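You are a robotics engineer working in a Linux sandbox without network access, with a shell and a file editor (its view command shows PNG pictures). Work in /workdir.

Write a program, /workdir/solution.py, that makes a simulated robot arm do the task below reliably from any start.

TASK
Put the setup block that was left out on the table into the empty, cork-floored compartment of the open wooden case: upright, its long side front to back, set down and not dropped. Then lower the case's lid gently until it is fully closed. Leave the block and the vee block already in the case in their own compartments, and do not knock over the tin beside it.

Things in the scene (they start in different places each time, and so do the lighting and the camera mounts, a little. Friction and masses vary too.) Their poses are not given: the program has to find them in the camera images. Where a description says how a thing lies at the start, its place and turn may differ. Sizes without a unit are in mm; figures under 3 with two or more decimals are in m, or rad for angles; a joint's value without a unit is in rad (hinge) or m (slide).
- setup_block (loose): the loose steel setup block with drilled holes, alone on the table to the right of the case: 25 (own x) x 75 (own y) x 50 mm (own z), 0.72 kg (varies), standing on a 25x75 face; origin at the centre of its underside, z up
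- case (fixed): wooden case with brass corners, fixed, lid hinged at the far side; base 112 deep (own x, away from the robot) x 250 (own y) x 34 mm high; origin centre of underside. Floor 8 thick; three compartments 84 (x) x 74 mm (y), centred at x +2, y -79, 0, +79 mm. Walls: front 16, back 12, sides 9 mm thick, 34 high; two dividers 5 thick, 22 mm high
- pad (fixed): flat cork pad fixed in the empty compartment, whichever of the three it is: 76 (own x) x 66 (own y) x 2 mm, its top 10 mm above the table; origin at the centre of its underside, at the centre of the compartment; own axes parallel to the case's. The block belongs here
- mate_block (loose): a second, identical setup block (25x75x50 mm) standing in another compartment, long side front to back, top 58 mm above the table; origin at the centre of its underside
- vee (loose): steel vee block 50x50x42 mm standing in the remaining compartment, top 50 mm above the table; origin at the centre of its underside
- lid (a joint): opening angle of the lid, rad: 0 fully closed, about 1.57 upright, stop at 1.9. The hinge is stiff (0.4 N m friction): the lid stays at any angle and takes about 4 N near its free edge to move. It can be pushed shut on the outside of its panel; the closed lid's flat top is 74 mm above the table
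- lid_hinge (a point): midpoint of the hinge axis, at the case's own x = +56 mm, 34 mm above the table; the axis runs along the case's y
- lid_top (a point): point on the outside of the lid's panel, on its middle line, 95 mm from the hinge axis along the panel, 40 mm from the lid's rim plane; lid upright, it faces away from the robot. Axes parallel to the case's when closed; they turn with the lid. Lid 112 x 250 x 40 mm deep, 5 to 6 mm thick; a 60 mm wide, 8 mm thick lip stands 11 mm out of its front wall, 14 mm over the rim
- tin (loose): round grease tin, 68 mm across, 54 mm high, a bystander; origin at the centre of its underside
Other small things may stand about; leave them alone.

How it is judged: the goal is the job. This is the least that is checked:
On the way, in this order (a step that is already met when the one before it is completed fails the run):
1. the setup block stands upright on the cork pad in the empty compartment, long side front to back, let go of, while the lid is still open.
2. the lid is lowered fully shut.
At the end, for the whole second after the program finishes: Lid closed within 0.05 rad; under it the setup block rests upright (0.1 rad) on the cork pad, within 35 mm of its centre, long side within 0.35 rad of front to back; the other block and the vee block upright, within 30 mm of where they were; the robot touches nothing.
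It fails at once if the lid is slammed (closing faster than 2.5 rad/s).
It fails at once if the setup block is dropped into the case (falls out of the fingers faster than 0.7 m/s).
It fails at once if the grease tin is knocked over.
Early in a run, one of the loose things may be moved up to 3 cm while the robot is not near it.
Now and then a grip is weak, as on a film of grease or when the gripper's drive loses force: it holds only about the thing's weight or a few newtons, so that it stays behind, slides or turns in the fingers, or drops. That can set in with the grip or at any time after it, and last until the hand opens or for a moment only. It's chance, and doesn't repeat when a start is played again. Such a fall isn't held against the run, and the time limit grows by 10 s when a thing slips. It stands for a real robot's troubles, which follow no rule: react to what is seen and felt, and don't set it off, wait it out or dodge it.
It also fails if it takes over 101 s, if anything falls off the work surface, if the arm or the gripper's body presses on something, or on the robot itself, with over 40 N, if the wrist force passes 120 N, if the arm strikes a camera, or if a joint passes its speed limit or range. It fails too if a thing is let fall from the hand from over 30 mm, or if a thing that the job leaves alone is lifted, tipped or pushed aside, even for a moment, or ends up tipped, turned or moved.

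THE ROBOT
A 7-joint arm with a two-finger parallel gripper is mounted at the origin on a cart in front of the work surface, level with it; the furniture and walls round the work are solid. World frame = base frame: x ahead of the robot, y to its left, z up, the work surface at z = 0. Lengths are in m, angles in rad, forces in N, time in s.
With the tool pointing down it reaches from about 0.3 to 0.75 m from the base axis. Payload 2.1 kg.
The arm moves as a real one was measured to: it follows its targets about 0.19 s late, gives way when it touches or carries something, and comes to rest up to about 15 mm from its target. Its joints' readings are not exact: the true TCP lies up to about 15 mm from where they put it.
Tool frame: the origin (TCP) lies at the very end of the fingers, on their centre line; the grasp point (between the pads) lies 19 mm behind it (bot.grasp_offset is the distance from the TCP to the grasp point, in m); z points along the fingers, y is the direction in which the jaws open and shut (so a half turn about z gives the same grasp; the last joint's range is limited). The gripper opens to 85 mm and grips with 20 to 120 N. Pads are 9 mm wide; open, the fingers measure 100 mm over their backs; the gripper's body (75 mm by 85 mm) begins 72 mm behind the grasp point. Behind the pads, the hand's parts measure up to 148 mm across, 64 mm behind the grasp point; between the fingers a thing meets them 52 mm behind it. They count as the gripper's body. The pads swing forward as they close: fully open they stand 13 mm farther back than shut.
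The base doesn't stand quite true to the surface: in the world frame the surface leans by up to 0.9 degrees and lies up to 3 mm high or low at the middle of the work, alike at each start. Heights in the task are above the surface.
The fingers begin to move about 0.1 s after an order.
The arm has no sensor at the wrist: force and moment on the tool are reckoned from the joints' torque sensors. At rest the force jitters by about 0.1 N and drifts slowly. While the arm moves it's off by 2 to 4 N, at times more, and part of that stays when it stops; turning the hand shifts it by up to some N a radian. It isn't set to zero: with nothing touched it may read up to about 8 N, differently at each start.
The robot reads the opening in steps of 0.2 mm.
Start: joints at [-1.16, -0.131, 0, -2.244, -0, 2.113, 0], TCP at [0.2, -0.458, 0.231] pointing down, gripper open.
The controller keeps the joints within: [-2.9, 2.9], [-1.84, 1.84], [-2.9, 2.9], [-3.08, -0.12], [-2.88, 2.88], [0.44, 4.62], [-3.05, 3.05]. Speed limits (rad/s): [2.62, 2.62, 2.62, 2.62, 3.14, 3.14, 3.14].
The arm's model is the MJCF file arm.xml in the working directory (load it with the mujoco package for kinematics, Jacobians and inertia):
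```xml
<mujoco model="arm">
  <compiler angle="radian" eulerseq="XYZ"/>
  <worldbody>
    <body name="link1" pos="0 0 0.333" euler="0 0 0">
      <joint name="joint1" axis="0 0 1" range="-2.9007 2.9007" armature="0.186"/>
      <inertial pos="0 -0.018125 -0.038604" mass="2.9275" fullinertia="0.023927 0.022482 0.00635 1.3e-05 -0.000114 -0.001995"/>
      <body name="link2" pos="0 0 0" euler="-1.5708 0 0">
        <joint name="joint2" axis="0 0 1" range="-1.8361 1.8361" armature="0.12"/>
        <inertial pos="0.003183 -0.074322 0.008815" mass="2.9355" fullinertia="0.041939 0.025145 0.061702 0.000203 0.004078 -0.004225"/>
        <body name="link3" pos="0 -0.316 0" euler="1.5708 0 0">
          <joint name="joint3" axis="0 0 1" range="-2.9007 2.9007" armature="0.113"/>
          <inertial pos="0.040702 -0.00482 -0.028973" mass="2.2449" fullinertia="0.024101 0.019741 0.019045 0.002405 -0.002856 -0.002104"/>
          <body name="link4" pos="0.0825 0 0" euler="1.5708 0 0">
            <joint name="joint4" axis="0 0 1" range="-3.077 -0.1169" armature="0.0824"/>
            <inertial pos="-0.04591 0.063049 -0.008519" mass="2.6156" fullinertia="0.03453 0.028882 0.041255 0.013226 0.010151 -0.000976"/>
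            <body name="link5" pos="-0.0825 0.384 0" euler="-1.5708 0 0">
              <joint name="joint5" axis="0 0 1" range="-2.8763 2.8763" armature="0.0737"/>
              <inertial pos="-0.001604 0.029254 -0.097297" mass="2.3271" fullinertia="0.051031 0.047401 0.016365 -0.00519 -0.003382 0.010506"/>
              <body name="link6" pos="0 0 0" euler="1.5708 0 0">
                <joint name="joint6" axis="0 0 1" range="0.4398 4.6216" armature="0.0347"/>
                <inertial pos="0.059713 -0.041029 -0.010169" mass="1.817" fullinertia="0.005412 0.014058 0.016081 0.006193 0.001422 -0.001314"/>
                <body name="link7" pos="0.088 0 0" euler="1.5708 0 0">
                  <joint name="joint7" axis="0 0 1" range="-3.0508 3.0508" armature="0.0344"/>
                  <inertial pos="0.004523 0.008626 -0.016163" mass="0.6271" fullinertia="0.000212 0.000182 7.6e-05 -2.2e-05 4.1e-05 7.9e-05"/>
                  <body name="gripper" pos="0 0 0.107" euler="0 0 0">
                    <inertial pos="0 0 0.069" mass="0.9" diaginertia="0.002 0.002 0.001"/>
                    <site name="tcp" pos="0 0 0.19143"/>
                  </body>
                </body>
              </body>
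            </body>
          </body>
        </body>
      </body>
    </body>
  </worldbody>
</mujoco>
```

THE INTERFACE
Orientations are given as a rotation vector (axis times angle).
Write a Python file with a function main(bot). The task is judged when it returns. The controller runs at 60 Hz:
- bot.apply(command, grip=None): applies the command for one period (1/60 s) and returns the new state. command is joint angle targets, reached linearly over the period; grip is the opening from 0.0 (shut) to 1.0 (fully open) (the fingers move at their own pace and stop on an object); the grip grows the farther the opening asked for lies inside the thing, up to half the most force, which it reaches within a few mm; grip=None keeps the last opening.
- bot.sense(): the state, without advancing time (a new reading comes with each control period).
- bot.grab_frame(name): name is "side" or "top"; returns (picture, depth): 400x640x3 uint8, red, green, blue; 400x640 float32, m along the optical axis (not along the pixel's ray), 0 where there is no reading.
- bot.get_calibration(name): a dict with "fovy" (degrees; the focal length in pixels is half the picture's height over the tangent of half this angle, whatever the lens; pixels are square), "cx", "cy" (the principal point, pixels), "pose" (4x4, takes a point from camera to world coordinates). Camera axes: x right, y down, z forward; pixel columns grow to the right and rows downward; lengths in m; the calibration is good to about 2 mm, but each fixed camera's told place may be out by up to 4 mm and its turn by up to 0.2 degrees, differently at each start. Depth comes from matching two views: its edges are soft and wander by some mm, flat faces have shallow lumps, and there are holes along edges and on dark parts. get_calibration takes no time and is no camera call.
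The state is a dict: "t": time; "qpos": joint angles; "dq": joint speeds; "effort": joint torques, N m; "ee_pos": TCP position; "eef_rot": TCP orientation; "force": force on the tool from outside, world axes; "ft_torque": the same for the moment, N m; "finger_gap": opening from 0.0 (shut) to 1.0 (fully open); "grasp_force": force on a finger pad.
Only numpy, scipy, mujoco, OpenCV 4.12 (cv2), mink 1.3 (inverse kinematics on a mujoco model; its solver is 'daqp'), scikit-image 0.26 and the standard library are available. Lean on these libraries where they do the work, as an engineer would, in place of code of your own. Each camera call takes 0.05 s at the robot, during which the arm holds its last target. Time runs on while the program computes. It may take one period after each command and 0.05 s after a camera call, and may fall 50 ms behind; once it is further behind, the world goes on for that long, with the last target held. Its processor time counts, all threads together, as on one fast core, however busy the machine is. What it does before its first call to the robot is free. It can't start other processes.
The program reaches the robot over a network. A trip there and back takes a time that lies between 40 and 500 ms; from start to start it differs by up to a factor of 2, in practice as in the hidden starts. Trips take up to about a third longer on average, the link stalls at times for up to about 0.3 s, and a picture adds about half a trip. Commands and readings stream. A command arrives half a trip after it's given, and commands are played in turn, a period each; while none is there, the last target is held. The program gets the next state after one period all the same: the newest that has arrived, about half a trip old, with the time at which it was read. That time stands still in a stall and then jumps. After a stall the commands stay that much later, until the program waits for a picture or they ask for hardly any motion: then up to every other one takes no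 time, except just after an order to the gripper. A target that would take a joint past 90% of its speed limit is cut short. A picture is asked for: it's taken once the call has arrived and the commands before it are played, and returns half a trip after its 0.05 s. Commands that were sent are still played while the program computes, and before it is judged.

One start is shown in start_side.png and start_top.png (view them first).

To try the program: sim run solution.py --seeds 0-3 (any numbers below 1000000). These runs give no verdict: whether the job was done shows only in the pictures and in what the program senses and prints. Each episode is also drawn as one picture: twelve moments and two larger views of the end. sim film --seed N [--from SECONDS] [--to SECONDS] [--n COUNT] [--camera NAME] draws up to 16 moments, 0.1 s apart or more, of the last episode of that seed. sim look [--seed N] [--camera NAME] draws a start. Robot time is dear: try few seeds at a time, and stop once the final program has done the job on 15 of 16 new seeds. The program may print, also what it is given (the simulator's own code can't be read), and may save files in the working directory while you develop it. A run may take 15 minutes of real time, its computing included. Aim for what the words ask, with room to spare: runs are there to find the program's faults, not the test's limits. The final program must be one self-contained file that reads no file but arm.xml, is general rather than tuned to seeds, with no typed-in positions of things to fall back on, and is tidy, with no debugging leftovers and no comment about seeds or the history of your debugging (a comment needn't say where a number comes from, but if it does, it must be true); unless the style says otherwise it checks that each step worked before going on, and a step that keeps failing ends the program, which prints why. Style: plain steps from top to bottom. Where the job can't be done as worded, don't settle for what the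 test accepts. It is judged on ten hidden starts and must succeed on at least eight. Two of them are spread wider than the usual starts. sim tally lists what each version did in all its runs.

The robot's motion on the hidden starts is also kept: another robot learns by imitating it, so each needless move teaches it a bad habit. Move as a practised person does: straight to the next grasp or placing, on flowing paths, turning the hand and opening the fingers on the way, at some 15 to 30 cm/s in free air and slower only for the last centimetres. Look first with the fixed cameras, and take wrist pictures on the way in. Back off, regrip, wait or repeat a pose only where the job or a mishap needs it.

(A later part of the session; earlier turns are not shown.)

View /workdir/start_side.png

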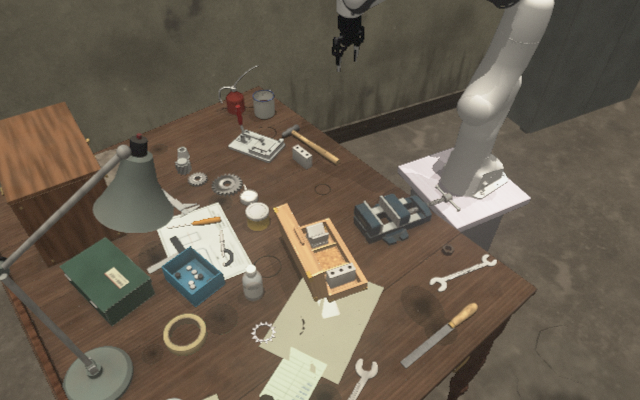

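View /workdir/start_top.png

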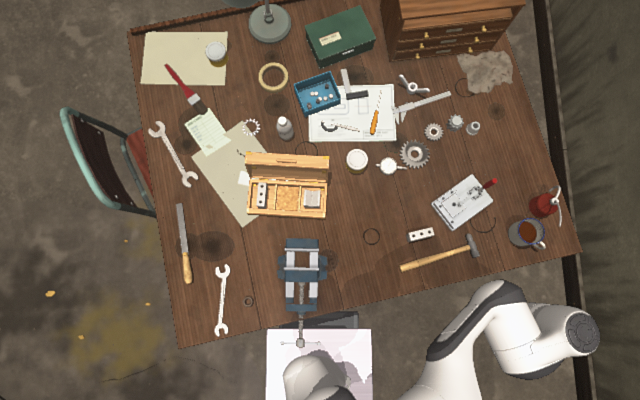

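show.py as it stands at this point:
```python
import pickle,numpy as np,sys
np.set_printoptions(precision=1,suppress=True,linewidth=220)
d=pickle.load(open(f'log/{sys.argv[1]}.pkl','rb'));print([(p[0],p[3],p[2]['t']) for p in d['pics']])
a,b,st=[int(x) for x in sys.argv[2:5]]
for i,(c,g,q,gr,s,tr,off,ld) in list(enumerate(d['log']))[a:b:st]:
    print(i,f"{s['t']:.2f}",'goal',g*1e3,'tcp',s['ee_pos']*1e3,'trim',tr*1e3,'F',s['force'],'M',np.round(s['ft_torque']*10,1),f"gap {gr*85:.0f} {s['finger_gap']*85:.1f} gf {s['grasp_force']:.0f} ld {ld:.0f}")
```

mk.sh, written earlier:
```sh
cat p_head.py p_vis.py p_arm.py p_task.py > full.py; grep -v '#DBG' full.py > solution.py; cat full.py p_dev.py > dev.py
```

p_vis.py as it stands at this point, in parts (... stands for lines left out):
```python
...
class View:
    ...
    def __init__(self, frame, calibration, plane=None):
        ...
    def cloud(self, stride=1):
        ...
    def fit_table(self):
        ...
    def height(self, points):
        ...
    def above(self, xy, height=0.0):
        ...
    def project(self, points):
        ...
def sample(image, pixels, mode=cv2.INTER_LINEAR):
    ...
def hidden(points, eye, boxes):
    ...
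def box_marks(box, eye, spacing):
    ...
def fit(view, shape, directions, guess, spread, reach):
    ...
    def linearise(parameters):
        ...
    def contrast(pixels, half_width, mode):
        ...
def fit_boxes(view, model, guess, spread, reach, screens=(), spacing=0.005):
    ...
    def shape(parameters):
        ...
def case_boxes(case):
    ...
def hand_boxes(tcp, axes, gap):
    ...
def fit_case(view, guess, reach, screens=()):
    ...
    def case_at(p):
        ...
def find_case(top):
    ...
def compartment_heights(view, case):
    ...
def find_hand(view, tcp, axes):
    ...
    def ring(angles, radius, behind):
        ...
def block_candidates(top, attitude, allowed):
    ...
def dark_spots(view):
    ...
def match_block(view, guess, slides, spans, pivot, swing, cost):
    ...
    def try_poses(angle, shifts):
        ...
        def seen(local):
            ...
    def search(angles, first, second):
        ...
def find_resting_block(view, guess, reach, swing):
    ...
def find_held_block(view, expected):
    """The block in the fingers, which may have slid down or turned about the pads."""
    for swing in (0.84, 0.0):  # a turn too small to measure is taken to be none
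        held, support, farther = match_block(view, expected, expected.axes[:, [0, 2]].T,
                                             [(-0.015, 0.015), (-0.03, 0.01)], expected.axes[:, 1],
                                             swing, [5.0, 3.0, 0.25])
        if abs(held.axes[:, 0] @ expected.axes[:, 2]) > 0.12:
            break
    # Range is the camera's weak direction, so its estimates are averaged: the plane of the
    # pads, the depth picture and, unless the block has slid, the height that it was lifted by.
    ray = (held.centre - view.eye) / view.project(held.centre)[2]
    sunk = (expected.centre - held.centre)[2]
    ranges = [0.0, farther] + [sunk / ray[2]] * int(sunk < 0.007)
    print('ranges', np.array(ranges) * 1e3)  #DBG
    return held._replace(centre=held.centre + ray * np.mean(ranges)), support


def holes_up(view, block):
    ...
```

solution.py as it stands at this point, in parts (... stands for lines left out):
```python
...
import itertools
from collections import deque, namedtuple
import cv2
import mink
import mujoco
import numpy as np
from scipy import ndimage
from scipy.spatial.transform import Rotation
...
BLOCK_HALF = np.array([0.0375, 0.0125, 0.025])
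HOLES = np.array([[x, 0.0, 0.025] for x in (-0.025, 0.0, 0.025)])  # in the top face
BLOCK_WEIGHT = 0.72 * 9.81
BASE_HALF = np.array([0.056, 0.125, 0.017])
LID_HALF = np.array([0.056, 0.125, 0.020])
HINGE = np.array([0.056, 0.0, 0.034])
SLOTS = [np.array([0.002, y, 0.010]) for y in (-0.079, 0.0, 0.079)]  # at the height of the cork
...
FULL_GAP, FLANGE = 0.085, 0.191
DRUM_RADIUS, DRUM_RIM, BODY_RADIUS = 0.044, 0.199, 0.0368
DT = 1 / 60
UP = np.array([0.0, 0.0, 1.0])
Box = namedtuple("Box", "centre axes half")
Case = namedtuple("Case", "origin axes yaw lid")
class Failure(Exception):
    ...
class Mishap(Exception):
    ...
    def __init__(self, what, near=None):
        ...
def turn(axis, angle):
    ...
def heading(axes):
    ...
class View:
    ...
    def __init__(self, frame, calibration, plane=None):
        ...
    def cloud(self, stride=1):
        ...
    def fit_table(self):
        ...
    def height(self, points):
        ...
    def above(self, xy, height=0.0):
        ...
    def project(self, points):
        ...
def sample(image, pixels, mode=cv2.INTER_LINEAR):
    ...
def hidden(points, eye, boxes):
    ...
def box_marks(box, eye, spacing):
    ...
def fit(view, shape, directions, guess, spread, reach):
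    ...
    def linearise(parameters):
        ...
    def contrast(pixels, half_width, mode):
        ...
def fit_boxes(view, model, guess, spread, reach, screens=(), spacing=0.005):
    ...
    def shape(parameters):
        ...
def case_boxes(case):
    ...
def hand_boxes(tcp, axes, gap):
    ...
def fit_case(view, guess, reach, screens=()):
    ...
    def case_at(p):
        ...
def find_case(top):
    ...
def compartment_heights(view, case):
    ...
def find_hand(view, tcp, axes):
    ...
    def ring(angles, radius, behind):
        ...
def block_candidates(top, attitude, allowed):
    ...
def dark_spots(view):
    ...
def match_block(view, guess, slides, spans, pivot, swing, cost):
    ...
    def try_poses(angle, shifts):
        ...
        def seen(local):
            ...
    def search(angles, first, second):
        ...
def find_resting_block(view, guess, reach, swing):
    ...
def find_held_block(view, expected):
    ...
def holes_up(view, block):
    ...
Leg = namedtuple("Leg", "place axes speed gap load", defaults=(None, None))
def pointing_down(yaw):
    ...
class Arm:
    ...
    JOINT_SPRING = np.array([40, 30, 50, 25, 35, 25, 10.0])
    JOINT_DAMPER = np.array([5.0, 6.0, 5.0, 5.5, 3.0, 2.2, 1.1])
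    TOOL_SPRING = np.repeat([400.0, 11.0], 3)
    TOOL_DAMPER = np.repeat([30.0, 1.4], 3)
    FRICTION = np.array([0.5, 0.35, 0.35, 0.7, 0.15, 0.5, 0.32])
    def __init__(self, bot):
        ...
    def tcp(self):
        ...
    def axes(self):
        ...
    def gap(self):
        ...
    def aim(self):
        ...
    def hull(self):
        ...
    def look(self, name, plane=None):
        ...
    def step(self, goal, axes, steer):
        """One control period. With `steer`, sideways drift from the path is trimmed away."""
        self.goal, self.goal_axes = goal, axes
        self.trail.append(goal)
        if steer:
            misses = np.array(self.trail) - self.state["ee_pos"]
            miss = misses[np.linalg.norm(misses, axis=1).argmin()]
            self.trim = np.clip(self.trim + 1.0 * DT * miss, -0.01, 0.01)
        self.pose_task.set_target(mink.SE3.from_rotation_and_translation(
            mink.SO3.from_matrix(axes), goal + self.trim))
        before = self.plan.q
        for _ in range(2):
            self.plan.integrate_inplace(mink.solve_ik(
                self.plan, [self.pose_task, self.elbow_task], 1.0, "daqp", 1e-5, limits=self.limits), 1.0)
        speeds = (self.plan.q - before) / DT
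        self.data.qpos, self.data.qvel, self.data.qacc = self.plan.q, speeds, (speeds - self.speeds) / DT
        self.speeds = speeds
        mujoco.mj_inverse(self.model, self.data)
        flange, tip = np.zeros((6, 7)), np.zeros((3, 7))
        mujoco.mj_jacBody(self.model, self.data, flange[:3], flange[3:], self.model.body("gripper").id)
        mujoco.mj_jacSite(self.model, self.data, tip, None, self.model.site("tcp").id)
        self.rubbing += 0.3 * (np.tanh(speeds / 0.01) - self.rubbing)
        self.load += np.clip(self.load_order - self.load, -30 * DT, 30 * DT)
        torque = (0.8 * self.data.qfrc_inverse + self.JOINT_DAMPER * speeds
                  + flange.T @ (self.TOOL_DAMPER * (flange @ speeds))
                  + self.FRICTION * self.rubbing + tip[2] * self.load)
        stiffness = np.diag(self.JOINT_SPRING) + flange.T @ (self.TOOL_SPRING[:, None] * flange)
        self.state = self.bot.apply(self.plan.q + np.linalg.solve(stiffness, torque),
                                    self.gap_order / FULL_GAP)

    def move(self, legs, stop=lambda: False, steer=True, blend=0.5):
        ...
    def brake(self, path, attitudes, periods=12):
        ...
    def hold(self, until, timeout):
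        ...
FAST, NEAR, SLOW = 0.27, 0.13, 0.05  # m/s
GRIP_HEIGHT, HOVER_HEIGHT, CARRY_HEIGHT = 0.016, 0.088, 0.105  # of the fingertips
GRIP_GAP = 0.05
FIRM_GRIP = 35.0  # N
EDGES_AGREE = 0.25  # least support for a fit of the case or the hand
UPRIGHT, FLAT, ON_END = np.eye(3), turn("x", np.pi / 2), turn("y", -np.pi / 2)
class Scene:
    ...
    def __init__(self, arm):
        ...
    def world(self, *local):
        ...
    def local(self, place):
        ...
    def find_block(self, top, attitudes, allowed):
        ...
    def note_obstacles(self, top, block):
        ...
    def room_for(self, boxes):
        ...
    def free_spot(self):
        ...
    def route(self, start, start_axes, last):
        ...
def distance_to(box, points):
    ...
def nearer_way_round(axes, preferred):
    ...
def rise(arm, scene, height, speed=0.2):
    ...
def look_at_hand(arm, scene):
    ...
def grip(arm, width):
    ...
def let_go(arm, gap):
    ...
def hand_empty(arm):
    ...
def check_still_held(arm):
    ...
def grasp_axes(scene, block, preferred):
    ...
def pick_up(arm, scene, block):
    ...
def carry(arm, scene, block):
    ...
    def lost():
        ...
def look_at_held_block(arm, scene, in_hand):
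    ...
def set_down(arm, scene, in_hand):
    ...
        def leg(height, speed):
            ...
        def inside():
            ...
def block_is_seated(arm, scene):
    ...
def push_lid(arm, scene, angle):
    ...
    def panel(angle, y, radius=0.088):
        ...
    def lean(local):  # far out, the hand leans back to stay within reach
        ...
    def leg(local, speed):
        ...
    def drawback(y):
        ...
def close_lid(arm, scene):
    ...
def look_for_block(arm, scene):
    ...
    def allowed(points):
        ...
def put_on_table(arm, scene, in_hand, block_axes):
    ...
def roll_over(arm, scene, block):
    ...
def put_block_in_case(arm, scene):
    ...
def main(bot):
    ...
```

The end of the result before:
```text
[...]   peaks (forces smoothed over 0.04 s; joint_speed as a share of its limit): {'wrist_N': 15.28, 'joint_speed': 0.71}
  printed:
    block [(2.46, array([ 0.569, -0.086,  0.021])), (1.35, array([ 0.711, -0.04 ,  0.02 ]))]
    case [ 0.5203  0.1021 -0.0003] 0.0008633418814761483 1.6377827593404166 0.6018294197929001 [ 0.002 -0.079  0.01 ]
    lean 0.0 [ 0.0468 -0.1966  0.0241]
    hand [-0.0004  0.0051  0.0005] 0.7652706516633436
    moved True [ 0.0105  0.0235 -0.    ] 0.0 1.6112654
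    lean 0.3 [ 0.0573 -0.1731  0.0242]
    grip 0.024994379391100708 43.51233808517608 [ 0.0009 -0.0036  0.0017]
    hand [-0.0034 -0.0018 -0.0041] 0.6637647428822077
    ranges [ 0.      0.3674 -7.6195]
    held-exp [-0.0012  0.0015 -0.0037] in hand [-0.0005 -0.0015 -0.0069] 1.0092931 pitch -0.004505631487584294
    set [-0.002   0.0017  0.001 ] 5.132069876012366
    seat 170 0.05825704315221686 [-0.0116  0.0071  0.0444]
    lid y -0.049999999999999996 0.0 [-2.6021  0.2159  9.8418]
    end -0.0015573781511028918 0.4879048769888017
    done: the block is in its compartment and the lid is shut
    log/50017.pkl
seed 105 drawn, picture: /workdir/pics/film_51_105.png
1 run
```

```bash
cd /workdir; sed -i 's/\[(-0.015, 0.015), (-0.03, 0.01)\]/[(-0.02, 0.02), (-0.03, 0.01)]/' p_vis.py; sh mk.sh; sim run dev.py --seeds 105 | grep 'grip\|held\|done'; python show.py 50017 130 420 7
```

```text
    grip 0.022940046838407495 62.39892981991716 [-0.0012 -0.0025  0.0053]
    grip 0.022940046838407495 63.55910205745204 [-0.0013 -0.0031  0.0048]
    held-exp [-0.0064  0.0011  0.0007] in hand [-0.0087 -0.001  -0.0033] 0.9843281 pitch 0.0006393406262374119
    done: the block is in its compartment and the lid is shut
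[('top', 0, 0.35), ('side', 0, 0.9), ('side', 131, 4.2417), ('top', 131, 4.8583), ('side', 407, 10.0167), ('top', 407, 10.6), ('side', 722, 16.5333), ('side', 947, 20.8833), ('side', 1216, 26.4083)]
130 3.58 goal [ 567.6 -234.4  108.2] tcp [ 488.9 -280.1  133. ] trim [0. 0. 0.] F [ 1.1 -1.4  1.5] M [-1.1  3.1  3.9] gap 50 50.0 gf 0 ld 0
137 4.97 goal [ 567.6 -233.9  108.1] tcp [ 565.8 -233.6  105.7] trim [ 0.2 -0.1  0.3] F [ 2.7 -1.7  0.2] M [1.2 2.9 6.4] gap 50 50.0 gf 0 ld 0
144 5.08 goal [ 568.2 -226.7  107.1] tcp [ 565.8 -233.6  105.7] trim [ 0.4 -0.1  0.6] F [ 2.8 -1.7  0.1] M [1.3 3.  6.8] gap 50 50.0 gf 0 ld 0
151 5.17 goal [ 569.7 -208.   104.5] tcp [ 565.8 -233.6  105.7] trim [ 0.6 -0.1  0.8] F [ 2.8 -1.7  0.2] M [1.4 3.1 6.9] gap 50 50.0 gf 0 ld 0
158 5.29 goal [ 571.6 -185.   101.2] tcp [ 565.8 -233.6  105.7] trim [ 0.8 -0.1  1.1] F [ 2.7 -1.8  0.3] M [1.2 3.3 6.9] gap 50 50.0 gf 0 ld 0
165 5.44 goal [ 573.4 -162.    98. ] tcp [ 566.3 -232.6  105.8] trim [ 1.  -0.   1.4] F [ 2.3 -2.4  0.6] M [1.3 3.8 7.3] gap 50 50.0 gf 0 ld 0
172 5.56 goal [ 575.3 -139.    94.7] tcp [ 567.6 -226.9  105. ] trim [ 1.1 -0.   1.6] F [ 1.9 -3.8  1.1] M [0.4 3.1 7.3] gap 50 50.0 gf 0 ld 0
179 5.67 goal [ 577.2 -115.9   91.5] tcp [ 569.5 -211.9  101.6] trim [1.2 0.  1.9] F [ 2.2 -2.6  1.9] M [-1.3  5.5  6.8] gap 50 50.0 gf 0 ld 0
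186 5.79 goal [578.9 -94.1  87.6] tcp [ 572.6 -188.    96.6] trim [1.1 0.1 2.4] F [ 3.1 -2.6  1.2] M [0.1 5.5 8.7] gap 50 50.0 gf 0 ld 0
193 5.89 goal [579.9 -80.9  78.9] tcp [ 575.  -167.9   93.2] trim [0.9 0.1 3. ] F [ 3.2 -3.5  1.4] M [ 0.9  5.8 10.3] gap 50 50.0 gf 0 ld 0
200 5.99 goal [580.1 -77.3  65. ] tcp [ 577.1 -148.3   90.4] trim [0.7 0.2 3.7] F [ 1.9 -3.3 -0.5] M [3.3 0.6 8.1] gap 50 50.0 gf 0 ld 0
207 6.14 goal [580.1 -75.8  49.9] tcp [ 579.7 -119.4   87.1] trim [0.4 0.1 4.3] F [ 3.2 -2.8  1.7] M [-0.6  5.7  9.5] gap 50 50.0 gf 0 ld 0
214 6.22 goal [580.1 -74.3  34.9] tcp [ 580.8 -105.1   85.3] trim [0.  0.3 4.8] F [ 4.4 -2.9  0.2] M [ 2.4  3.9 11.4] gap 50 50.0 gf 0 ld 0
221 6.33 goal [580.1 -73.   22.2] tcp [581.2 -87.5  80.8] trim [-0.2  0.5  5.3] F [ 3.8 -2.5  1.3] M [ 2.5  4.7 11.6] gap 50 50.0 gf 0 ld 0
228 6.38 goal [580.1 -72.5  17.1] tcp [580.9 -83.9  78.2] trim [-0.4  0.8  5.5] F [ 3.5 -2.5  1.9] M [ 1.6  5.1 10.9] gap 50 50.0 gf 0 ld 0
235 6.49 goal [580.1 -72.4  16.7] tcp [579.8 -79.5  67.5] trim [-0.4  1.   5.7] F [ 3.7 -2.7  1.6] M [-0.1  5.7 10.4] gap 50 50.0 gf 0 ld 0
242 6.69 goal [580.1 -72.4  16.7] tcp [578.3 -77.2  44. ] trim [-0.4  1.   5.7] F [ 4.5 -3.6  2.6] M [-1.4  8.9 12.5] gap 0 50.0 gf 0 ld 0
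249 6.83 goal [580.1 -72.4  16.7] tcp [577.8 -75.6  28.6] trim [-0.4  1.   5.7] F [ 4.4 -2.5  1.7] M [-2.4  8.5 10.9] gap 0 50.0 gf 0 ld 0
256 6.94 goal [580.1 -72.4  16.7] tcp [577.6 -74.7  21.7] trim [-0.4  1.   5.7] F [ 3.8 -1.7  1.6] M [-3.   7.7  8.4] gap 0 50.0 gf 0 ld 0
263 7.04 goal [580.1 -72.4  16.7] tcp [577.4 -74.5  20.7] trim [-0.4  1.   5.7] F [ 4.  -1.7  1.8] M [-2.5  7.   8.3] gap 0 50.0 gf 0 ld 0
270 7.14 goal [580.1 -72.4  16.7] tcp [577.4 -74.6  20.7] trim [-0.4  1.   5.7] F [ 4.  -1.8  1.8] M [-2.3  6.6  8.2] gap 0 44.0 gf 0 ld 0
277 7.31 goal [580.1 -72.4  16.7] tcp [579. -75.  22.] trim [-0.4  1.   5.7] F [ 4.5 -2.9 -3.6] M [-6.3 -0.9  6.2] gap 0 22.9 gf 62 ld 0
284 7.43 goal [580.1 -72.4  16.9] tcp [578.8 -75.   21.7] trim [-0.3  1.3  5.5] F [ 1.7 -2.1  3.5] M [-0.8  6.9  7.8] gap 0 22.9 gf 64 ld 4
291 7.55 goal [580.1 -72.4  21.2] tcp [579.2 -75.1  21.9] trim [-0.2  1.6  5.2] F [ 1.3 -2.3  2.6] M [-1.7  6.5  7.3] gap 0 22.9 gf 61 ld 7
298 7.65 goal [580.  -72.5  35.1] tcp [579.1 -75.1  21.7] trim [-0.   1.9  5.1] F [ 2.7 -1.9  0.5] M [-1.2  3.   7. ] gap 0 23.8 gf 35 ld 7
305 7.78 goal [577.5 -72.9  57.2] tcp [579.1 -75.1  21.7] trim [0.1 2.2 5.1] F [ 2.8 -1.9  0.4] M [-1.1  3.   7.1] gap 0 23.8 gf 35 ld 7
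312 7.87 goal [568.9 -74.5  81.2] tcp [579.3 -75.1  21.9] trim [0.2 2.5 5. ] F [ 2.2 -1.8 -1.4] M [-1.4  5.3  7.2] gap 0 23.8 gf 35 ld 7
319 7.98 goal [557.5 -76.6  98.7] tcp [579.7 -74.9  25.1] trim [0.3 2.8 5. ] F [ 1.9 -1.7 -3.9] M [0.1 3.9 7.2] gap 0 23.8 gf 32 ld 7
326 8.11 goal [548.9 -78.2 105.3] tcp [580.8 -73.9  41. ] trim [0.2 3.1 5. ] F [ 2.  -1.2 -3.5] M [0.4 1.6 5.9] gap 0 23.8 gf 21 ld 7
333 8.23 goal [542.7 -79.3 105.9] tcp [581.5 -72.5  67.6] trim [0.1 3.1 4.9] F [ 3.5 -0.9 -1.5] M [ 0.9 -1.1  5.3] gap 0 7.7 gf 0 ld 7
340 8.36 goal [539.6 -79.9 105.9] tcp [575.5 -72.3  95.5] trim [0.1 3.1 4.9] F [ 4.  -2.4  1.4] M [0.1 3.9 9.4] gap 0 0.0 gf 0 ld 7
347 8.48 goal [539.4 -76.8 110.8] tcp [564.8 -73.  114.1] trim [0. 0. 0.] F [ 4.4 -1.2  0.7] M [0.8 3.7 9.4] gap 50 0.0 gf 0 ld 5
354 8.60 goal [540.1 -79.  110.8] tcp [556.5 -73.8 119.6] trim [0. 0. 0.] F [ 5.3 -0.  -0.3] M [-0.   3.7  9.7] gap 50 0.0 gf 0 ld 2
361 8.69 goal [543.7 -91.2 110.6] tcp [551.3 -74.5 119.8] trim [0. 0. 0.] F [ 4.3 -0.9  0.4] M [-1.4  4.8  9.8] gap 50 0.0 gf 0 ld 0
368 8.77 goal [ 551.1 -115.9  110.3] tcp [548.7 -75.  119.4] trim [0. 0. 0.] F [ 3.7 -1.5  0.5] M [-1.4  4.2  9.4] gap 50 0.0 gf 0 ld 0
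375 8.86 goal [ 560.  -145.8  109.9] tcp [547.7 -75.1 119. ] trim [0. 0. 0.] F [ 4.1 -0.9  0.9] M [-3.3  4.5  8.7] gap 50 0.0 gf 0 ld 0
382 9.04 goal [ 568.8 -175.6  109.5] tcp [546.8 -76.8 117.7] trim [0. 0. 0.] F [3.8 0.3 2.3] M [-3.2  4.7  7.9] gap 50 23.3 gf 0 ld 0
389 9.16 goal [ 576.1 -199.9  109.1] tcp [545.8 -88.  112.9] trim [0. 0. 0.] F [1.8 2.4 1.6] M [-4.3  4.3  3.6] gap 50 40.7 gf 0 ld 0
396 9.27 goal [ 579.6 -211.8  109. ] tcp [ 549.9 -109.9  109.3] trim [0. 0. 0.] F [2.5 0.2 0.3] M [-1.7  3.2  6. ] gap 50 50.0 gf 0 ld 0
403 9.39 goal [ 580.2 -213.9  109. ] tcp [ 558.7 -142.   107.9] trim [0. 0. 0.] F [2.8 0.7 1.1] M [-4.4  4.1  3.6] gap 50 50.0 gf 0 ld 0
410 10.67 goal [ 580.2 -213.9  109. ] tcp [ 579.4 -211.6  107.2] trim [ 0.  -0.   0.1] F [ 2.9 -1.3  1.4] M [-2.8  5.   6.4] gap 50 50.0 gf 0 ld 0
417 10.84 goal [ 580.1 -210.8  108.5] tcp [ 579.4 -211.6  107.2] trim [ 0.1 -0.   0.3] F [ 2.9 -1.3  1.3] M [-2.7  5.   6.4] gap 50 50.0 gf 0 ld 0
```

```bash
cd /workdir; python - <<'E'
s=open('p_arm.py').read()
s=s.replace('''            self.trim = np.clip(self.trim + 1.0 * DT * miss, -0.01, 0.01)''','''            gain = np.array([1.0, 1.0, 1.0 if self.load else 0.0])  # 1/s; only a load makes it sag
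            self.trim = np.clip(self.trim + gain * DT * miss, -0.01, 0.01)''')
s=s.replace("sideways drift from the path","drift from the path")
open('p_arm.py','w').write(s)
E
sh mk.sh; sim run solution.py --seeds 200-207 | grep -v drawn
```

```bash
cd /workdir; sed -n '1,58p;415,1010p' solution.py | head -c 29000
```

```text
seed 200: ran (21.34 s, 1.62 s of it while the program computed)
  peaks (forces smoothed over 0.04 s; joint_speed as a share of its limit): {'wrist_N': 15.05, 'joint_speed': 0.36}
  printed:
    done: the block is in its compartment and the lid is shut
seed 201: ran (21.66 s, 1.68 s of it while the program computed)
  peaks (forces smoothed over 0.04 s; joint_speed as a share of its limit): {'wrist_N': 15.14, 'joint_speed': 0.4}
  printed:
    done: the block is in its compartment and the lid is shut
seed 202: ran (20.57 s, 1.45 s of it while the program computed)
  peaks (forces smoothed over 0.04 s; joint_speed as a share of its limit): {'wrist_N': 15.18, 'joint_speed': 0.46}
  printed:
    done: the block is in its compartment and the lid is shut
seed 203: ran (25.86 s, 2.12 s of it while the program computed)
  peaks (forces smoothed over 0.04 s; joint_speed as a share of its limit): {'wrist_N': 14.97, 'joint_speed': 0.43}
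  printed:
    the block slipped out of the fingers
    done: the block is in its compartment and the lid is shut
seed 204: ran (21.6 s, 1.64 s of it while the program computed)
  peaks (forces smoothed over 0.04 s; joint_speed as a share of its limit): {'wrist_N': 14.92, 'joint_speed': 0.46}
  printed:
    done: the block is in its compartment and the lid is shut
seed 205: ran (21.09 s, 1.97 s of it while the program computed)
  peaks (forces smoothed over 0.04 s; joint_speed as a share of its limit): {'wrist_N': 13.09, 'joint_speed': 0.46}
  printed:
    done: the block is in its compartment and the lid is shut
seed 206: ran (20.52 s, 1.22 s of it while the program computed)
  peaks (forces smoothed over 0.04 s; joint_speed as a share of its limit): {'wrist_N': 16.23, 'joint_speed': 0.48}
  printed:
    done: the block is in its compartment and the lid is shut
seed 207: ran (20.62 s, 1.24 s of it while the program computed)
  peaks (forces smoothed over 0.04 s; joint_speed as a share of its limit): {'wrist_N': 15.53, 'joint_speed': 0.38}
  printed:
    done: the block is in its compartment and the lid is shut
8 run
```

```text
"""Put the loose setup block into the empty compartment of the case and shut the lid.

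The top camera finds the case and the block. The side camera then measures the case, the block
and the hand against one another, so that its own mounting error and the error of the joint
readings drop out. All places are in the world frame as the side camera sees it.
"""
import itertools
from collections import deque, namedtuple

import cv2
import mink
import mujoco
import numpy as np
from scipy import ndimage
from scipy.spatial.transform import Rotation

# Things (m). A block's frame has x along its length, y across it and z along its 50 mm side.
BLOCK_HALF = np.array([0.0375, 0.0125, 0.025])
HOLES = np.array([[x, 0.0, 0.025] for x in (-0.025, 0.0, 0.025)])  # in the top face
BLOCK_WEIGHT = 0.72 * 9.81
BASE_HALF = np.array([0.056, 0.125, 0.017])
LID_HALF = np.array([0.056, 0.125, 0.020])
HINGE = np.array([0.056, 0.0, 0.034])
SLOTS = [np.array([0.002, y, 0.010]) for y in (-0.079, 0.0, 0.079)]  # at the height of the cork

# The hand (m): its opening, its length, the white wrist drum with its lower rim, and the black body.
FULL_GAP, FLANGE = 0.085, 0.191
DRUM_RADIUS, DRUM_RIM, BODY_RADIUS = 0.044, 0.199, 0.0368

DT = 1 / 60
UP = np.array([0.0, 0.0, 1.0])

Box = namedtuple("Box", "centre axes half")
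Case = namedtuple("Case", "origin axes yaw lid")


class Failure(Exception):
    """A step that cannot be completed."""


class Mishap(Exception):
    """The block is not where it should be. `near` is where it probably still stands, if known."""

    def __init__(self, what, near=None):
        super().__init__(what)
        self.near = near


def turn(axis, angle):
    return Rotation.from_euler(axis, angle).as_matrix()


def heading(axes):
    return np.arctan2(axes[1, 0], axes[0, 0])


# ---------------------------------------------------------------- pictures and model fitting

# ---------------------------------------------------------------- moving the arm

Leg = namedtuple("Leg", "place axes speed gap load", defaults=(None, None))


def pointing_down(yaw):
    return turn("z", yaw) @ np.diag([1.0, -1.0, -1.0])


class Arm:
    """Follows smooth tool paths, with the arm's lag, friction and sag fed forward."""

    # The arm is modelled as springs and dampers at the joints and at the flange, with dry friction.
    JOINT_SPRING = np.array([40, 30, 50, 25, 35, 25, 10.0])
    JOINT_DAMPER = np.array([5.0, 6.0, 5.0, 5.5, 3.0, 2.2, 1.1])
    TOOL_SPRING = np.repeat([400.0, 11.0], 3)
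    TOOL_DAMPER = np.repeat([30.0, 1.4], 3)
    FRICTION = np.array([0.5, 0.35, 0.35, 0.7, 0.15, 0.5, 0.32])

    def __init__(self, bot):
        self.model = mujoco.MjModel.from_xml_path("arm.xml")
        self.model.opt.gravity[:] = 0
        self.data = mujoco.MjData(self.model)
        self.pose_task = mink.FrameTask("tcp", "site", 1.0, 0.5)
        self.elbow_task = mink.PostureTask(self.model, [0, 0, 0.02, 0, 0, 0, 0])
        self.elbow_task.set_target(np.zeros(7))
        self.limits = [mink.ConfigurationLimit(self.model, min_distance_from_limits=0.15)]
        self.bot = bot
        self.state = bot.sense()
        self.plan = mink.Configuration(self.model, np.array(self.state["qpos"]))
        self.speeds, self.rubbing = np.zeros(7), np.zeros(7)
        self.offset = np.zeros(3)  # seen place of the hand minus its place by the readings
        self.goal, self.goal_axes = self.tcp, self.axes  # by the readings
        self.trail = deque([self.goal], maxlen=60)
        self.trim = np.zeros(3)
        self.gap_order = FULL_GAP
        self.load_order = self.load = 0.0

    @property
    def tcp(self):
        return self.state["ee_pos"] + self.offset

    @property
    def axes(self):
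        return Rotation.from_rotvec(self.state["eef_rot"]).as_matrix()

    @property
    def gap(self):
        return self.state["finger_gap"] * FULL_GAP

    @property
    def aim(self):
        return self.goal + self.offset

    @property
    def hull(self):
        return hand_boxes(self.tcp, self.axes, self.gap)

    def look(self, name, plane=None):
        frame = self.bot.grab_frame(name)
        self.state = self.bot.sense()
        return View(frame, self.bot.get_calibration(name), plane)

    def step(self, goal, axes, steer):
        """One control period. With `steer`, drift from the path is trimmed away."""
        self.goal, self.goal_axes = goal, axes
        self.trail.append(goal)
        if steer:
            misses = np.array(self.trail) - self.state["ee_pos"]
            miss = misses[np.linalg.norm(misses, axis=1).argmin()]
            gain = np.array([1.0, 1.0, 1.0 if self.load else 0.0])  # 1/s; only a load makes it sag
            self.trim = np.clip(self.trim + gain * DT * miss, -0.01, 0.01)
        self.pose_task.set_target(mink.SE3.from_rotation_and_translation(
            mink.SO3.from_matrix(axes), goal + self.trim))
        before = self.plan.q
        for _ in range(2):
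            self.plan.integrate_inplace(mink.solve_ik(
                self.plan, [self.pose_task, self.elbow_task], 1.0, "daqp", 1e-5, limits=self.limits), 1.0)
        speeds = (self.plan.q - before) / DT
        self.data.qpos, self.data.qvel, self.data.qacc = self.plan.q, speeds, (speeds - self.speeds) / DT
        self.speeds = speeds
        mujoco.mj_inverse(self.model, self.data)
        flange, tip = np.zeros((6, 7)), np.zeros((3, 7))
        mujoco.mj_jacBody(self.model, self.data, flange[:3], flange[3:], self.model.body("gripper").id)
        mujoco.mj_jacSite(self.model, self.data, tip, None, self.model.site("tcp").id)
        self.rubbing += 0.3 * (np.tanh(speeds / 0.01) - self.rubbing)
        self.load += np.clip(self.load_order - self.load, -30 * DT, 30 * DT)
        torque = (0.8 * self.data.qfrc_inverse + self.JOINT_DAMPER * speeds
                  + flange.T @ (self.TOOL_DAMPER * (flange @ speeds))
                  + self.FRICTION * self.rubbing + tip[2] * self.load)
        stiffness = np.diag(self.JOINT_SPRING) + flange.T @ (self.TOOL_SPRING[:, None] * flange)
        self.state = self.bot.apply(self.plan.q + np.linalg.solve(stiffness, torque),
                                    self.gap_order / FULL_GAP)

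    def move(self, legs, stop=lambda: False, steer=True, blend=0.5):
        """Flow through the legs without halting. Returns False if `stop` cut the move short.

        A leg's finger gap and carried load take effect as the leg begins.
        """
        if not steer:
            self.goal, self.trim = self.goal + self.trim, np.zeros(3)
        places = np.array([self.goal] + [leg.place - self.offset for leg in legs])
        turns = Rotation.from_matrix([np.eye(3)] + [leg.axes @ self.goal_axes.T for leg in legs]).as_rotvec()
        lengths, angles = (np.linalg.norm(np.diff(a, axis=0), axis=1) for a in (places, turns))
        times = np.r_[0, np.cumsum(np.maximum(lengths / [leg.speed for leg in legs], angles / 1.2) + 1e-4)]
        clock = np.arange(-blend / 2, times[-1] + blend / 2 + DT, DT)
        window = np.hanning(2 * round(blend / 2 / DT) + 1)
        path = ndimage.convolve1d([np.interp(clock, times, column) for column in np.c_[places, turns].T],
                                  window / window.sum(), mode="nearest").T
        attitudes = Rotation.from_rotvec(path[:, 3:]).as_matrix() @ self.goal_axes
        current = np.searchsorted(times[1:-1], clock)
        for i in range(len(path)):
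            for leg in legs[current[max(i - 1, 0)]:current[i] + 1]:
                self.gap_order = self.gap_order if leg.gap is None else leg.gap
                self.load_order = self.load_order if leg.load is None else leg.load
            self.step(path[i, :3], attitudes[i], steer)
            if stop():
                self.brake(path[i:], attitudes[i:])
                return False
        return True

    def brake(self, path, attitudes, periods=12):
        """Slow to a halt along the rest of a path."""
        index = np.minimum(np.cumsum(np.linspace(1, 0, periods + 1)[1:]), len(path) - 1)
        for at in index:
            low, high, share = int(at), min(int(at) + 1, len(path) - 1), at % 1
            axes = Rotation.from_matrix(attitudes[[low, high]]).mean([1 - share, share]).as_matrix()
            self.step(path[low, :3] * (1 - share) + path[high, :3] * share, axes, False)

    def hold(self, until, timeout):
        """Keep the pose until the condition holds; False if it has not within the timeout."""
        for _ in range(round(timeout / DT)):
            if until():
                return True
            self.step(self.goal, self.goal_axes, False)
        return until()


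# ---------------------------------------------------------------- the scene

FAST, NEAR, SLOW = 0.27, 0.13, 0.05  # m/s
GRIP_HEIGHT, HOVER_HEIGHT, CARRY_HEIGHT = 0.016, 0.088, 0.105  # of the fingertips
GRIP_GAP = 0.05
FIRM_GRIP = 35.0  # N
EDGES_AGREE = 0.25  # least support for a fit of the case or the hand
UPRIGHT, FLAT, ON_END = np.eye(3), turn("x", np.pi / 2), turn("y", -np.pi / 2)


class Scene:
    """What the first two pictures show."""

    def __init__(self, arm):
        self.lookout = Leg(arm.tcp, arm.axes, FAST)  # here the arm hides nothing from the cameras
        self.top, self.side = arm.look("top"), arm.look("side")
        from_top = find_case(self.top)
        self.case, support = fit_case(self.side, [*from_top.origin[:2], from_top.yaw, from_top.lid],
                                      [0.018, 0.018, 0, 0])
        if support < EDGES_AGREE:
            raise Failure("the two cameras do not agree on the case")
        self.top_to_side = self.case.origin - from_top.origin
        heights = compartment_heights(self.top, from_top)
        if min(heights) > 0.03:
            raise Failure("no compartment is empty")
        self.slot = SLOTS[np.argmin(heights)]
        self.square = pointing_down(self.case.yaw)
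        self.block = self.find_block(self.top, [UPRIGHT], lambda points: self.local(points)[..., 1] < -0.13)
        self.note_obstacles(self.top, self.block)

    def world(self, *local):
        return self.case.origin + self.case.axes @ np.hstack(local)

    def local(self, place):
        return (place - self.case.origin) @ self.case.axes

    def find_block(self, top, attitudes, allowed):
        found = []
        for attitude in attitudes:
            for score, guess in block_candidates(top, attitude, allowed):
                block, support = find_resting_block(top, guess, 0.005, 0.12)
                found.append((score + support, block))
        score, block = max(found, key=lambda candidate: candidate[0], default=(0, None))
        if score < 1.5:
            raise Failure("the block is nowhere on the open table")
        return block._replace(centre=block.centre + self.top_to_side)

    def note_obstacles(self, top, block):
        """Keep the points of all that stands on the table, but for the block and the arm."""
        points = top.cloud(2).reshape(-1, 3) + self.top_to_side
        height = self.side.height(points)
        blur = 0.012 + 0.5 * self.side.height(block.centre)  # the taller, the softer its depth edges
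        self.obstacles = points[(height > 0.014) & (height < 0.22) & (points[:, 0] > 0.32)
                                & (distance_to(block, points) > blur)]

    def room_for(self, boxes):
        return min(distance_to(box, self.obstacles).min() for box in boxes)

    def free_spot(self):
        """The place in easy reach with the most room for the block and a leaning hand."""
        spots = [self.side.above([radius * np.cos(angle), radius * np.sin(angle)])
                 for radius in (0.50, 0.52, 0.54) for angle in np.linspace(-0.75, 0.0, 20)]
        height = self.side.height(self.obstacles)
        return max(spots, key=lambda spot: np.min(
            np.linalg.norm((self.obstacles - spot)[:, :2], axis=1) - 1.2 * height))

    def route(self, start, start_axes, last):
        """The legs up to `last`: straight, or bent just enough to pass in front of the open lid."""
        gate_x, gate_y = -0.015, -0.185
        outer, inner = sorted((self.local(start), self.local(last.place)), key=lambda p: p[1])
        crossing = np.interp(gate_y, [outer[1], inner[1]], [outer[0], inner[0]])
        if inner[1] < -0.125 or outer[1] > -0.125 or crossing < gate_x:
            return [last]
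        gate = self.world(gate_x, gate_y, max(inner[2], CARRY_HEIGHT))
        shares = [np.linalg.norm(gate - last.place), np.linalg.norm(gate - start)]
        axes = Rotation.from_matrix([start_axes, last.axes]).mean(shares).as_matrix()
        return [last._replace(place=gate, axes=axes), last]


def distance_to(box, points):
    return np.linalg.norm(np.maximum(abs((points - box.centre) @ box.axes) - box.half, 0), axis=1)


# ---------------------------------------------------------------- small actions

def nearer_way_round(axes, preferred):
    """A half turn about the fingers gives the same grasp; take the one with less turning."""
    return max((axes, axes * [-1, -1, 1]), key=lambda option: np.trace(option.T @ preferred))


def rise(arm, scene, height, speed=0.2):
    """A leg straight up to at least the given height."""
    return Leg(scene.side.above(arm.aim, max(height, scene.side.height(arm.aim))), arm.goal_axes, speed)


def look_at_hand(arm, scene):
    """Take a side picture and correct the hand's place by it."""
    view = arm.look("side", scene.side.plane)
    offset, support = find_hand(view, arm.state["ee_pos"], arm.axes)
    if support > EDGES_AGREE:
        arm.offset = offset
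    return view


def grip(arm, width):
    """Shut the fingers on something this wide. If they do not hold it firmly, open them again."""
    opening, arm.gap_order = arm.gap_order, 0.0
    arm.hold(lambda: arm.gap < width + 0.002 or arm.state["grasp_force"] > FIRM_GRIP, 1.5)
    firm = arm.hold(lambda: arm.state["grasp_force"] > FIRM_GRIP, 0.45)
    if firm and abs(arm.gap - width) < 0.006:
        return True
    let_go(arm, opening)
    return False


def let_go(arm, gap):
    wide_enough = min(arm.gap + 0.005, gap - 0.002)
    arm.gap_order, arm.load_order = gap, 0.0
    arm.hold(lambda: arm.gap > wide_enough, 1.5)


def hand_empty(arm):
    return arm.gap < 0.018


def check_still_held(arm):
    if hand_empty(arm):
        raise Mishap("the block slipped out of the fingers")


# ---------------------------------------------------------------- the steps of the job

def grasp_axes(scene, block, preferred):
    """Fingers down across the block, leaning away from the lid if the hand would not clear its end."""
    lid = case_boxes(scene.case)[1]
    lid_end = lid.centre + (np.array(list(itertools.product(
        np.linspace(-1, 1, 15), [-1], np.linspace(-1, 1, 6)))) * lid.half) @ lid.axes.T
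    upright = nearer_way_round(pointing_down(heading(block.axes)), preferred)
    for lean in (0.0, 0.1, 0.2, 0.3):
        axes = Rotation.from_rotvec(scene.case.axes[:, 0] * lean).as_matrix() @ upright
        hull = hand_boxes(scene.side.above(block.centre, GRIP_HEIGHT), axes, GRIP_GAP)
        if min(distance_to(box, lid_end).min() for box in hull) > 0.007:
            break
    # Hold it the way round in which the lean will be away from the lid again over the compartment.
    return axes * [-1, -1, 1] if axes[2, 0] < -0.11 else axes


def pick_up(arm, scene, block):
    """Stop short of the block, look again in case it has been moved, and grip it. Returns it."""
    axes = grasp_axes(scene, block, Rotation.from_matrix([arm.goal_axes, scene.square]).mean().as_matrix())
    # If the case hides the block from the side camera, stop where the top camera still sees it.
    outline = block.centre + box_marks(block, scene.side.eye, 0.005)[0] @ block.axes.T
    masked = hidden(outline, scene.side.eye, case_boxes(scene.case)).mean() > 0.15
    stop = block.centre - masked * 0.14 * scene.case.axes[:, 1]
    hover = Leg(scene.side.above(stop, HOVER_HEIGHT + masked * 0.02), axes, FAST, gap=GRIP_GAP, load=0.0)
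    arm.move(scene.route(arm.aim, arm.goal_axes, hover), steer=False)

    view, shift = look_at_hand(arm, scene), np.zeros(3)
    if masked:
        view, shift = arm.look("top", scene.top.plane), scene.top_to_side
    block = block._replace(centre=view.above(block.centre - shift, BLOCK_HALF[2]))
    block, support = find_resting_block(view, block, 0.04, 0.24)
    block = block._replace(centre=block.centre + shift)
    if support < (1.0 if masked else 0.75):
        raise Mishap("the block is not where it was")

    axes = grasp_axes(scene, block, axes)
    place = scene.side.above(block.centre, GRIP_HEIGHT) + 0.015 * (UP + axes[:, 2])
    way_in = [Leg(place - 0.07 * axes[:, 2], axes, 0.2)] if masked else []
    arm.move([*way_in, Leg(place - 0.05 * axes[:, 2], axes, NEAR), Leg(place, axes, NEAR)], blend=0.4)
    if not any(grip(arm, 2 * BLOCK_HALF[1]) for _ in range(2)):
        raise Mishap("no firm grip on the block", near=block)
    return block


def carry(arm, scene, block):
    """Bring the block over its compartment. Returns how it should hang, in the hand's frame."""
    pitch = np.arctan2(arm.goal_axes[2, 0], -arm.goal_axes[2, 2])
    in_hand = Box((block.centre - arm.tcp) @ arm.axes * [1, 0, 1], pointing_down(0) @ turn("y", pitch),
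                  BLOCK_HALF)
    hover = Leg(scene.world(scene.slot[:2], CARRY_HEIGHT), turn("z", scene.case.yaw) @ in_hand.axes.T, FAST)
    onward = scene.route(arm.aim, arm.goal_axes, hover)
    way = (onward[0].place - arm.aim)[:2]
    clear = arm.aim[:2] + 0.025 * way / np.linalg.norm(way)
    lift = [rise(arm, scene, 0.065)._replace(load=BLOCK_WEIGHT),
            Leg(scene.side.above(clear, CARRY_HEIGHT), arm.goal_axes, FAST)]
    last_held = [arm.tcp]

    def lost():
        if arm.state["grasp_force"] > 1 and not hand_empty(arm):
            last_held[0] = arm.tcp
        return hand_empty(arm)

    if not arm.move(lift + onward, stop=lost):
        stayed = np.linalg.norm((last_held[0] - block.centre)[:2]) < 0.02
        raise Mishap("the block slipped out of the fingers", near=block if stayed else None)
    return in_hand


def look_at_held_block(arm, scene, in_hand):
    """Measure how the block really hangs, in the hand's frame."""
    old_offset = arm.offset
    view = look_at_hand(arm, scene)
    check_still_held(arm)
    tcp = arm.tcp + UP * (old_offset - arm.offset)[2]  # heights count from where it was gripped
    expected = Box(tcp + arm.axes @ in_hand.centre, arm.axes @ in_hand.axes, BLOCK_HALF)
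    held, support = find_held_block(view, expected)
    if support < 0.4:
        held = expected
    return Box((held.centre - arm.tcp) @ arm.axes, arm.axes.T @ held.axes, BLOCK_HALF)


def set_down(arm, scene, in_hand):
    """Lower the block onto the cork and let go. If it meets the rim, look again and aim off."""
    x = scene.slot[0]
    for _ in range(4):
        in_hand = look_at_held_block(arm, scene, in_hand)
        axes = turn("z", scene.case.yaw) @ in_hand.axes.T
        if not -0.13 < axes[:, 2] @ scene.case.axes[:, 0] < 0.6:  # the hand would lean on the lid
            block = put_on_table(arm, scene, in_hand, turn("z", scene.case.yaw))
            raise Mishap("the block turned in the fingers", near=block)
        sole = in_hand.centre - in_hand.axes[:, 2] * BLOCK_HALF[2]

        def leg(height, speed):
            return Leg(scene.world(x, scene.slot[1], height) - axes @ sole, axes, speed)

        def inside():
            return scene.local(arm.tcp + arm.axes @ sole)[2] < 0.021

        free = arm.state
        arm.move([leg(0.062, 0.1), leg(0.042, 0.08), leg(0.007, SLOW)], blend=0.4,
                 stop=lambda: hand_empty(arm))
        arm.hold(lambda: inside() or hand_empty(arm), 1.0)
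        check_still_held(arm)
        if inside():
            arm.load_order = 0.0
            arm.hold(lambda: arm.state["force"][2] > free["force"][2] + 4, 0.6)
            let_go(arm, 0.04)
            return

        # The moment about the flange tells which end of the block has met the rim.
        force, moment = ((arm.state[key] - free[key]) @ scene.case.axes for key in ("force", "ft_torque"))
        lever = (-moment[1] - (FLANGE + sole[2]) * force[0]) / max(force[2], 3.0)
        print(f"the block touched down early, {1000 * lever:+.0f} mm from its middle")
        x -= 0.0035 * np.clip(lever / 0.025, -1, 1)
        arm.move([rise(arm, scene, CARRY_HEIGHT, NEAR)], steer=False)
    raise Failure("the block keeps catching on the rim")


def block_is_seated(arm, scene):
    """Rise out of the case and check that the block stands in it. One perched on the rim is eased in."""
    for _ in range(3):
        arm.move([rise(arm, scene, 0.075)._replace(load=0.0),
                  rise(arm, scene, 0.165, FAST)._replace(axes=scene.square, gap=0.0)], steer=False, blend=0.4)
        view = arm.look("side", scene.side.plane)
        points = view.cloud().reshape(-1, 3)
        points = points[(abs(scene.local(points) - [*scene.slot[:2], 0.07]) < [0.04, 0.03, 0.028]).all(1)]
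        lid = case_boxes(scene.case)[1]
        points = scene.local(points[~hidden(points, view.eye, [lid._replace(half=lid.half + 0.008)])])
        if len(points) < 30:
            return False
        top = np.percentile(points[:, 2], 85)
        if top < 0.069:
            return top > 0.052

        print("the block is perched on the rim")
        front_is_high = np.median(points[points[:, 2] > top, 0]) < np.median(points[:, 0])
        y = np.median(points[points[:, 2] > top - 0.008, 1])
        arm.move([Leg(scene.world(scene.slot[0], y, HOVER_HEIGHT), scene.square, 0.2, gap=0.048),
                  Leg(scene.world(scene.slot[0], y, 0.045), scene.square, 0.08)])
        if grip(arm, 2 * BLOCK_HALF[1]):
            shift = scene.case.axes[:, 0] * (0.012 if front_is_high else -0.012)
            arm.move([Leg(arm.aim + shift, scene.square, SLOW, load=BLOCK_WEIGHT)], steer=False)
            let_go(arm, 0.04)
    raise Failure("the block stays perched on the rim")


def push_lid(arm, scene, angle):
    """Reach over the lid, draw it down with the shut fingertips, press it home and withdraw."""
    def panel(angle, y, radius=0.088):
        return HINGE + turn("y", angle) @ [-radius, y, 2 * LID_HALF[2]] + [0.0045, 0, 0]

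    def lean(local):  # far out, the hand leans back to stay within reach
        return np.clip((np.linalg.norm(scene.world(local)[:2]) - 0.74) / 0.3, 0, 0.35)

    def leg(local, speed):
        return Leg(scene.world(local), turn("z", scene.case.yaw) @ turn("y", -lean(local)) @ pointing_down(0),
                   speed, gap=0.0)

    # Push as near to the hand as the things behind the lid allow.
    here = scene.local(arm.aim)
    behind = max(panel(angle, 0)[0], panel(angle, 0, 2 * LID_HALF[0])[0]) + 0.022 * np.sin(angle)
    things = scene.local(scene.obstacles)
    things = things[(things[:, 0] > behind - 0.008) & (things[:, 2] > 0.08)]

    def drawback(y):
        gaps = np.linalg.norm(things[:, :2] - [behind, y], axis=1) - 1.5 * np.maximum(things[:, 2] - 0.13, 0)
        return abs(y - np.clip(here[1], -0.05, 0.05)) + 10 * max(0.045 - gaps.min(initial=1.0), 0)

    y = min(np.linspace(-0.09, 0.09, 19), key=drawback)
    behind += 0.03 * lean([behind, y, 0])
    over = 0.11 + 0.072 * np.sin(min(2 * angle, np.pi / 2))
    arm.move([leg([min(0.04, behind), (y + here[1]) / 2, over + 0.003], FAST), leg([behind, y, over], FAST),
              leg([behind, y, panel(angle, y)[2] + 0.002], 0.16),
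              *(leg(panel(a, y), 0.1) for a in np.linspace(max(angle - 0.05, 0), 0, 16)),
              leg(panel(0, y) - 0.018 * UP, SLOW)], steer=False)
    arm.move([leg(panel(0, y) + 0.08 * UP, 0.2)], steer=False, blend=0.4)


def close_lid(arm, scene):
    angle = scene.case.lid
    for _ in range(3):
        push_lid(arm, scene, angle)
        view = arm.look("side", scene.side.plane)
        case, _ = max((fit_case(view, [*scene.case.origin[:2], scene.case.yaw, guess], [0, 0, 0, 0.2], arm.hull)
                       for guess in np.arange(0, 1.9, 0.35)), key=lambda result: result[1])
        angle = case.lid
        if angle < 0.035:
            return
        print(f"the lid is still open by {angle:.2f} rad")
    raise Failure("the lid does not shut")


# ---------------------------------------------------------------- after a mishap

def look_for_block(arm, scene):
    """Get the arm out of the way and find the block, whichever face it has come to rest on."""
    clear = rise(arm, scene, CARRY_HEIGHT + 0.02)._replace(load=0.0)
    arm.move([clear, *scene.route(clear.place, clear.axes, scene.lookout)], steer=False)
    top, side = arm.look("top", scene.top.plane), arm.look("side", scene.side.plane)
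    changed = cv2.blur((abs(top.depth - scene.top.depth) > 0.012).astype(np.float32), (7, 7))

    def allowed(points):
        at_first_place = np.linalg.norm((points - scene.block.centre)[..., :2], axis=-1) < 0.06
        on_case = (abs(scene.local(points))[..., :2] < BASE_HALF[:2]).all(-1)
        return ((sample(changed, top.project(points)) > 0.7) | at_first_place) & ~on_case

    block = scene.find_block(top, [UPRIGHT, FLAT, ON_END], allowed)
    scene.note_obstacles(top, block)
    if abs(block.axes[2, 2]) > 0.9:
        return block._replace(axes=holes_up(top, block._replace(centre=block.centre - scene.top_to_side)).axes)
    return holes_up(side, find_resting_block(side, block, 0.005, 0.0)[0])


def put_on_table(arm, scene, in_hand, block_axes):
    """Set the held block down at a free place, turned as asked. Returns it as it then stands."""
    block = Box(scene.free_spot() + UP * (abs(block_axes[2]) @ BLOCK_HALF), block_axes, BLOCK_HALF)
    axes = block_axes @ in_hand.axes.T
    place = block.centre - axes @ in_hand.centre
    clear = rise(arm, scene, CARRY_HEIGHT)._replace(load=BLOCK_WEIGHT)
    over = Leg(scene.side.above(place, CARRY_HEIGHT), clear.axes, FAST)
    arm.move([clear, *scene.route(clear.place, clear.axes, over), Leg(place + 0.05 * UP, axes, NEAR),
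              Leg(place + 0.015 * UP, axes, 0.08), Leg(place - 0.006 * UP, axes, SLOW)],
             stop=lambda: hand_empty(arm))
    check_still_held(arm)
    arm.load_order = 0.0
    free_force = arm.state["force"][2]
    arm.hold(lambda: arm.state["force"][2] > free_force + 6, 0.8)
    let_go(arm, min(arm.gap + 0.025, FULL_GAP))
    arm.move([rise(arm, scene, CARRY_HEIGHT)], steer=False)
    return block


def roll_over(arm, scene, block):
    """Turn a toppled block by a quarter turn: from its side or its top onto an end, from there upright.

    The hand takes it leaning one way by 45 degrees and sets it down leaning the other way.
    """
    length, across, top = block.axes.T
    if abs(length[2]) > 0.9:
        risers, jaw = [top], across
    else:
        risers, jaw = [length, -length], top if abs(across[2]) > 0.9 else across
    width = 2 * abs(jaw @ block.axes) @ BLOCK_HALF
    options = []
    for riser in risers:
        fingers = -(riser + UP) / np.linalg.norm(riser + UP)
        axes = nearer_way_round(np.column_stack([np.cross(jaw, fingers), jaw, fingers]), arm.goal_axes)
        place = block.centre + 0.4 * scene.side.height(block.centre) * fingers
        wrist_radius = np.linalg.norm((place - 0.3 * fingers)[:2])
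        room = min(scene.room_for(hand_boxes(place, axes, width + 0.025)),
                   wrist_radius - 0.27, 0.79 - wrist_radius)
        options.append((room, riser, place, axes))
    room, riser, place, axes = max(options, key=lambda option: option[0])
    quarter_turn = Rotation.from_rotvec(np.cross(riser, UP) * np.pi / 2).as_matrix()
    if room < 0.008:  # no room to lean here, so only move it into the open
        axes = nearer_way_round(pointing_down(np.arctan2(jaw[1], jaw[0]) + np.pi / 2), arm.goal_axes)
        place, quarter_turn = block.centre - 0.4 * scene.side.height(block.centre) * UP, np.eye(3)
        if scene.room_for(hand_boxes(place, axes, width + 0.025)) == 0:
            raise Failure("the block has fallen where the fingers cannot get at it")

    over = Leg(scene.side.above(place, 0.14), axes, FAST, gap=width + 0.025)
    arm.move([*scene.route(arm.aim, arm.goal_axes, over), Leg(place, axes, NEAR)], steer=False)
    if not grip(arm, width):
        raise Mishap("no firm grip on the toppled block")
    in_hand = Box((block.centre - arm.tcp) @ arm.axes * [1, 0, 1], axes.T @ block.axes, BLOCK_HALF)
    put_on_table(arm, scene, in_hand, quarter_turn @ block.axes)


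# ---------------------------------------------------------------- the job

def put_block_in_case(arm, scene):
    block = scene.block
    for _ in range(7):
        try:
            if block is None:
                block = look_for_block(arm, scene)
            if block.axes[2, 2] < 0.9:
                roll_over(arm, scene, block)
                block = None
                continue
            block = pick_up(arm, scene, block)
            in_hand = carry(arm, scene, block)
            set_down(arm, scene, in_hand)
            bl
```

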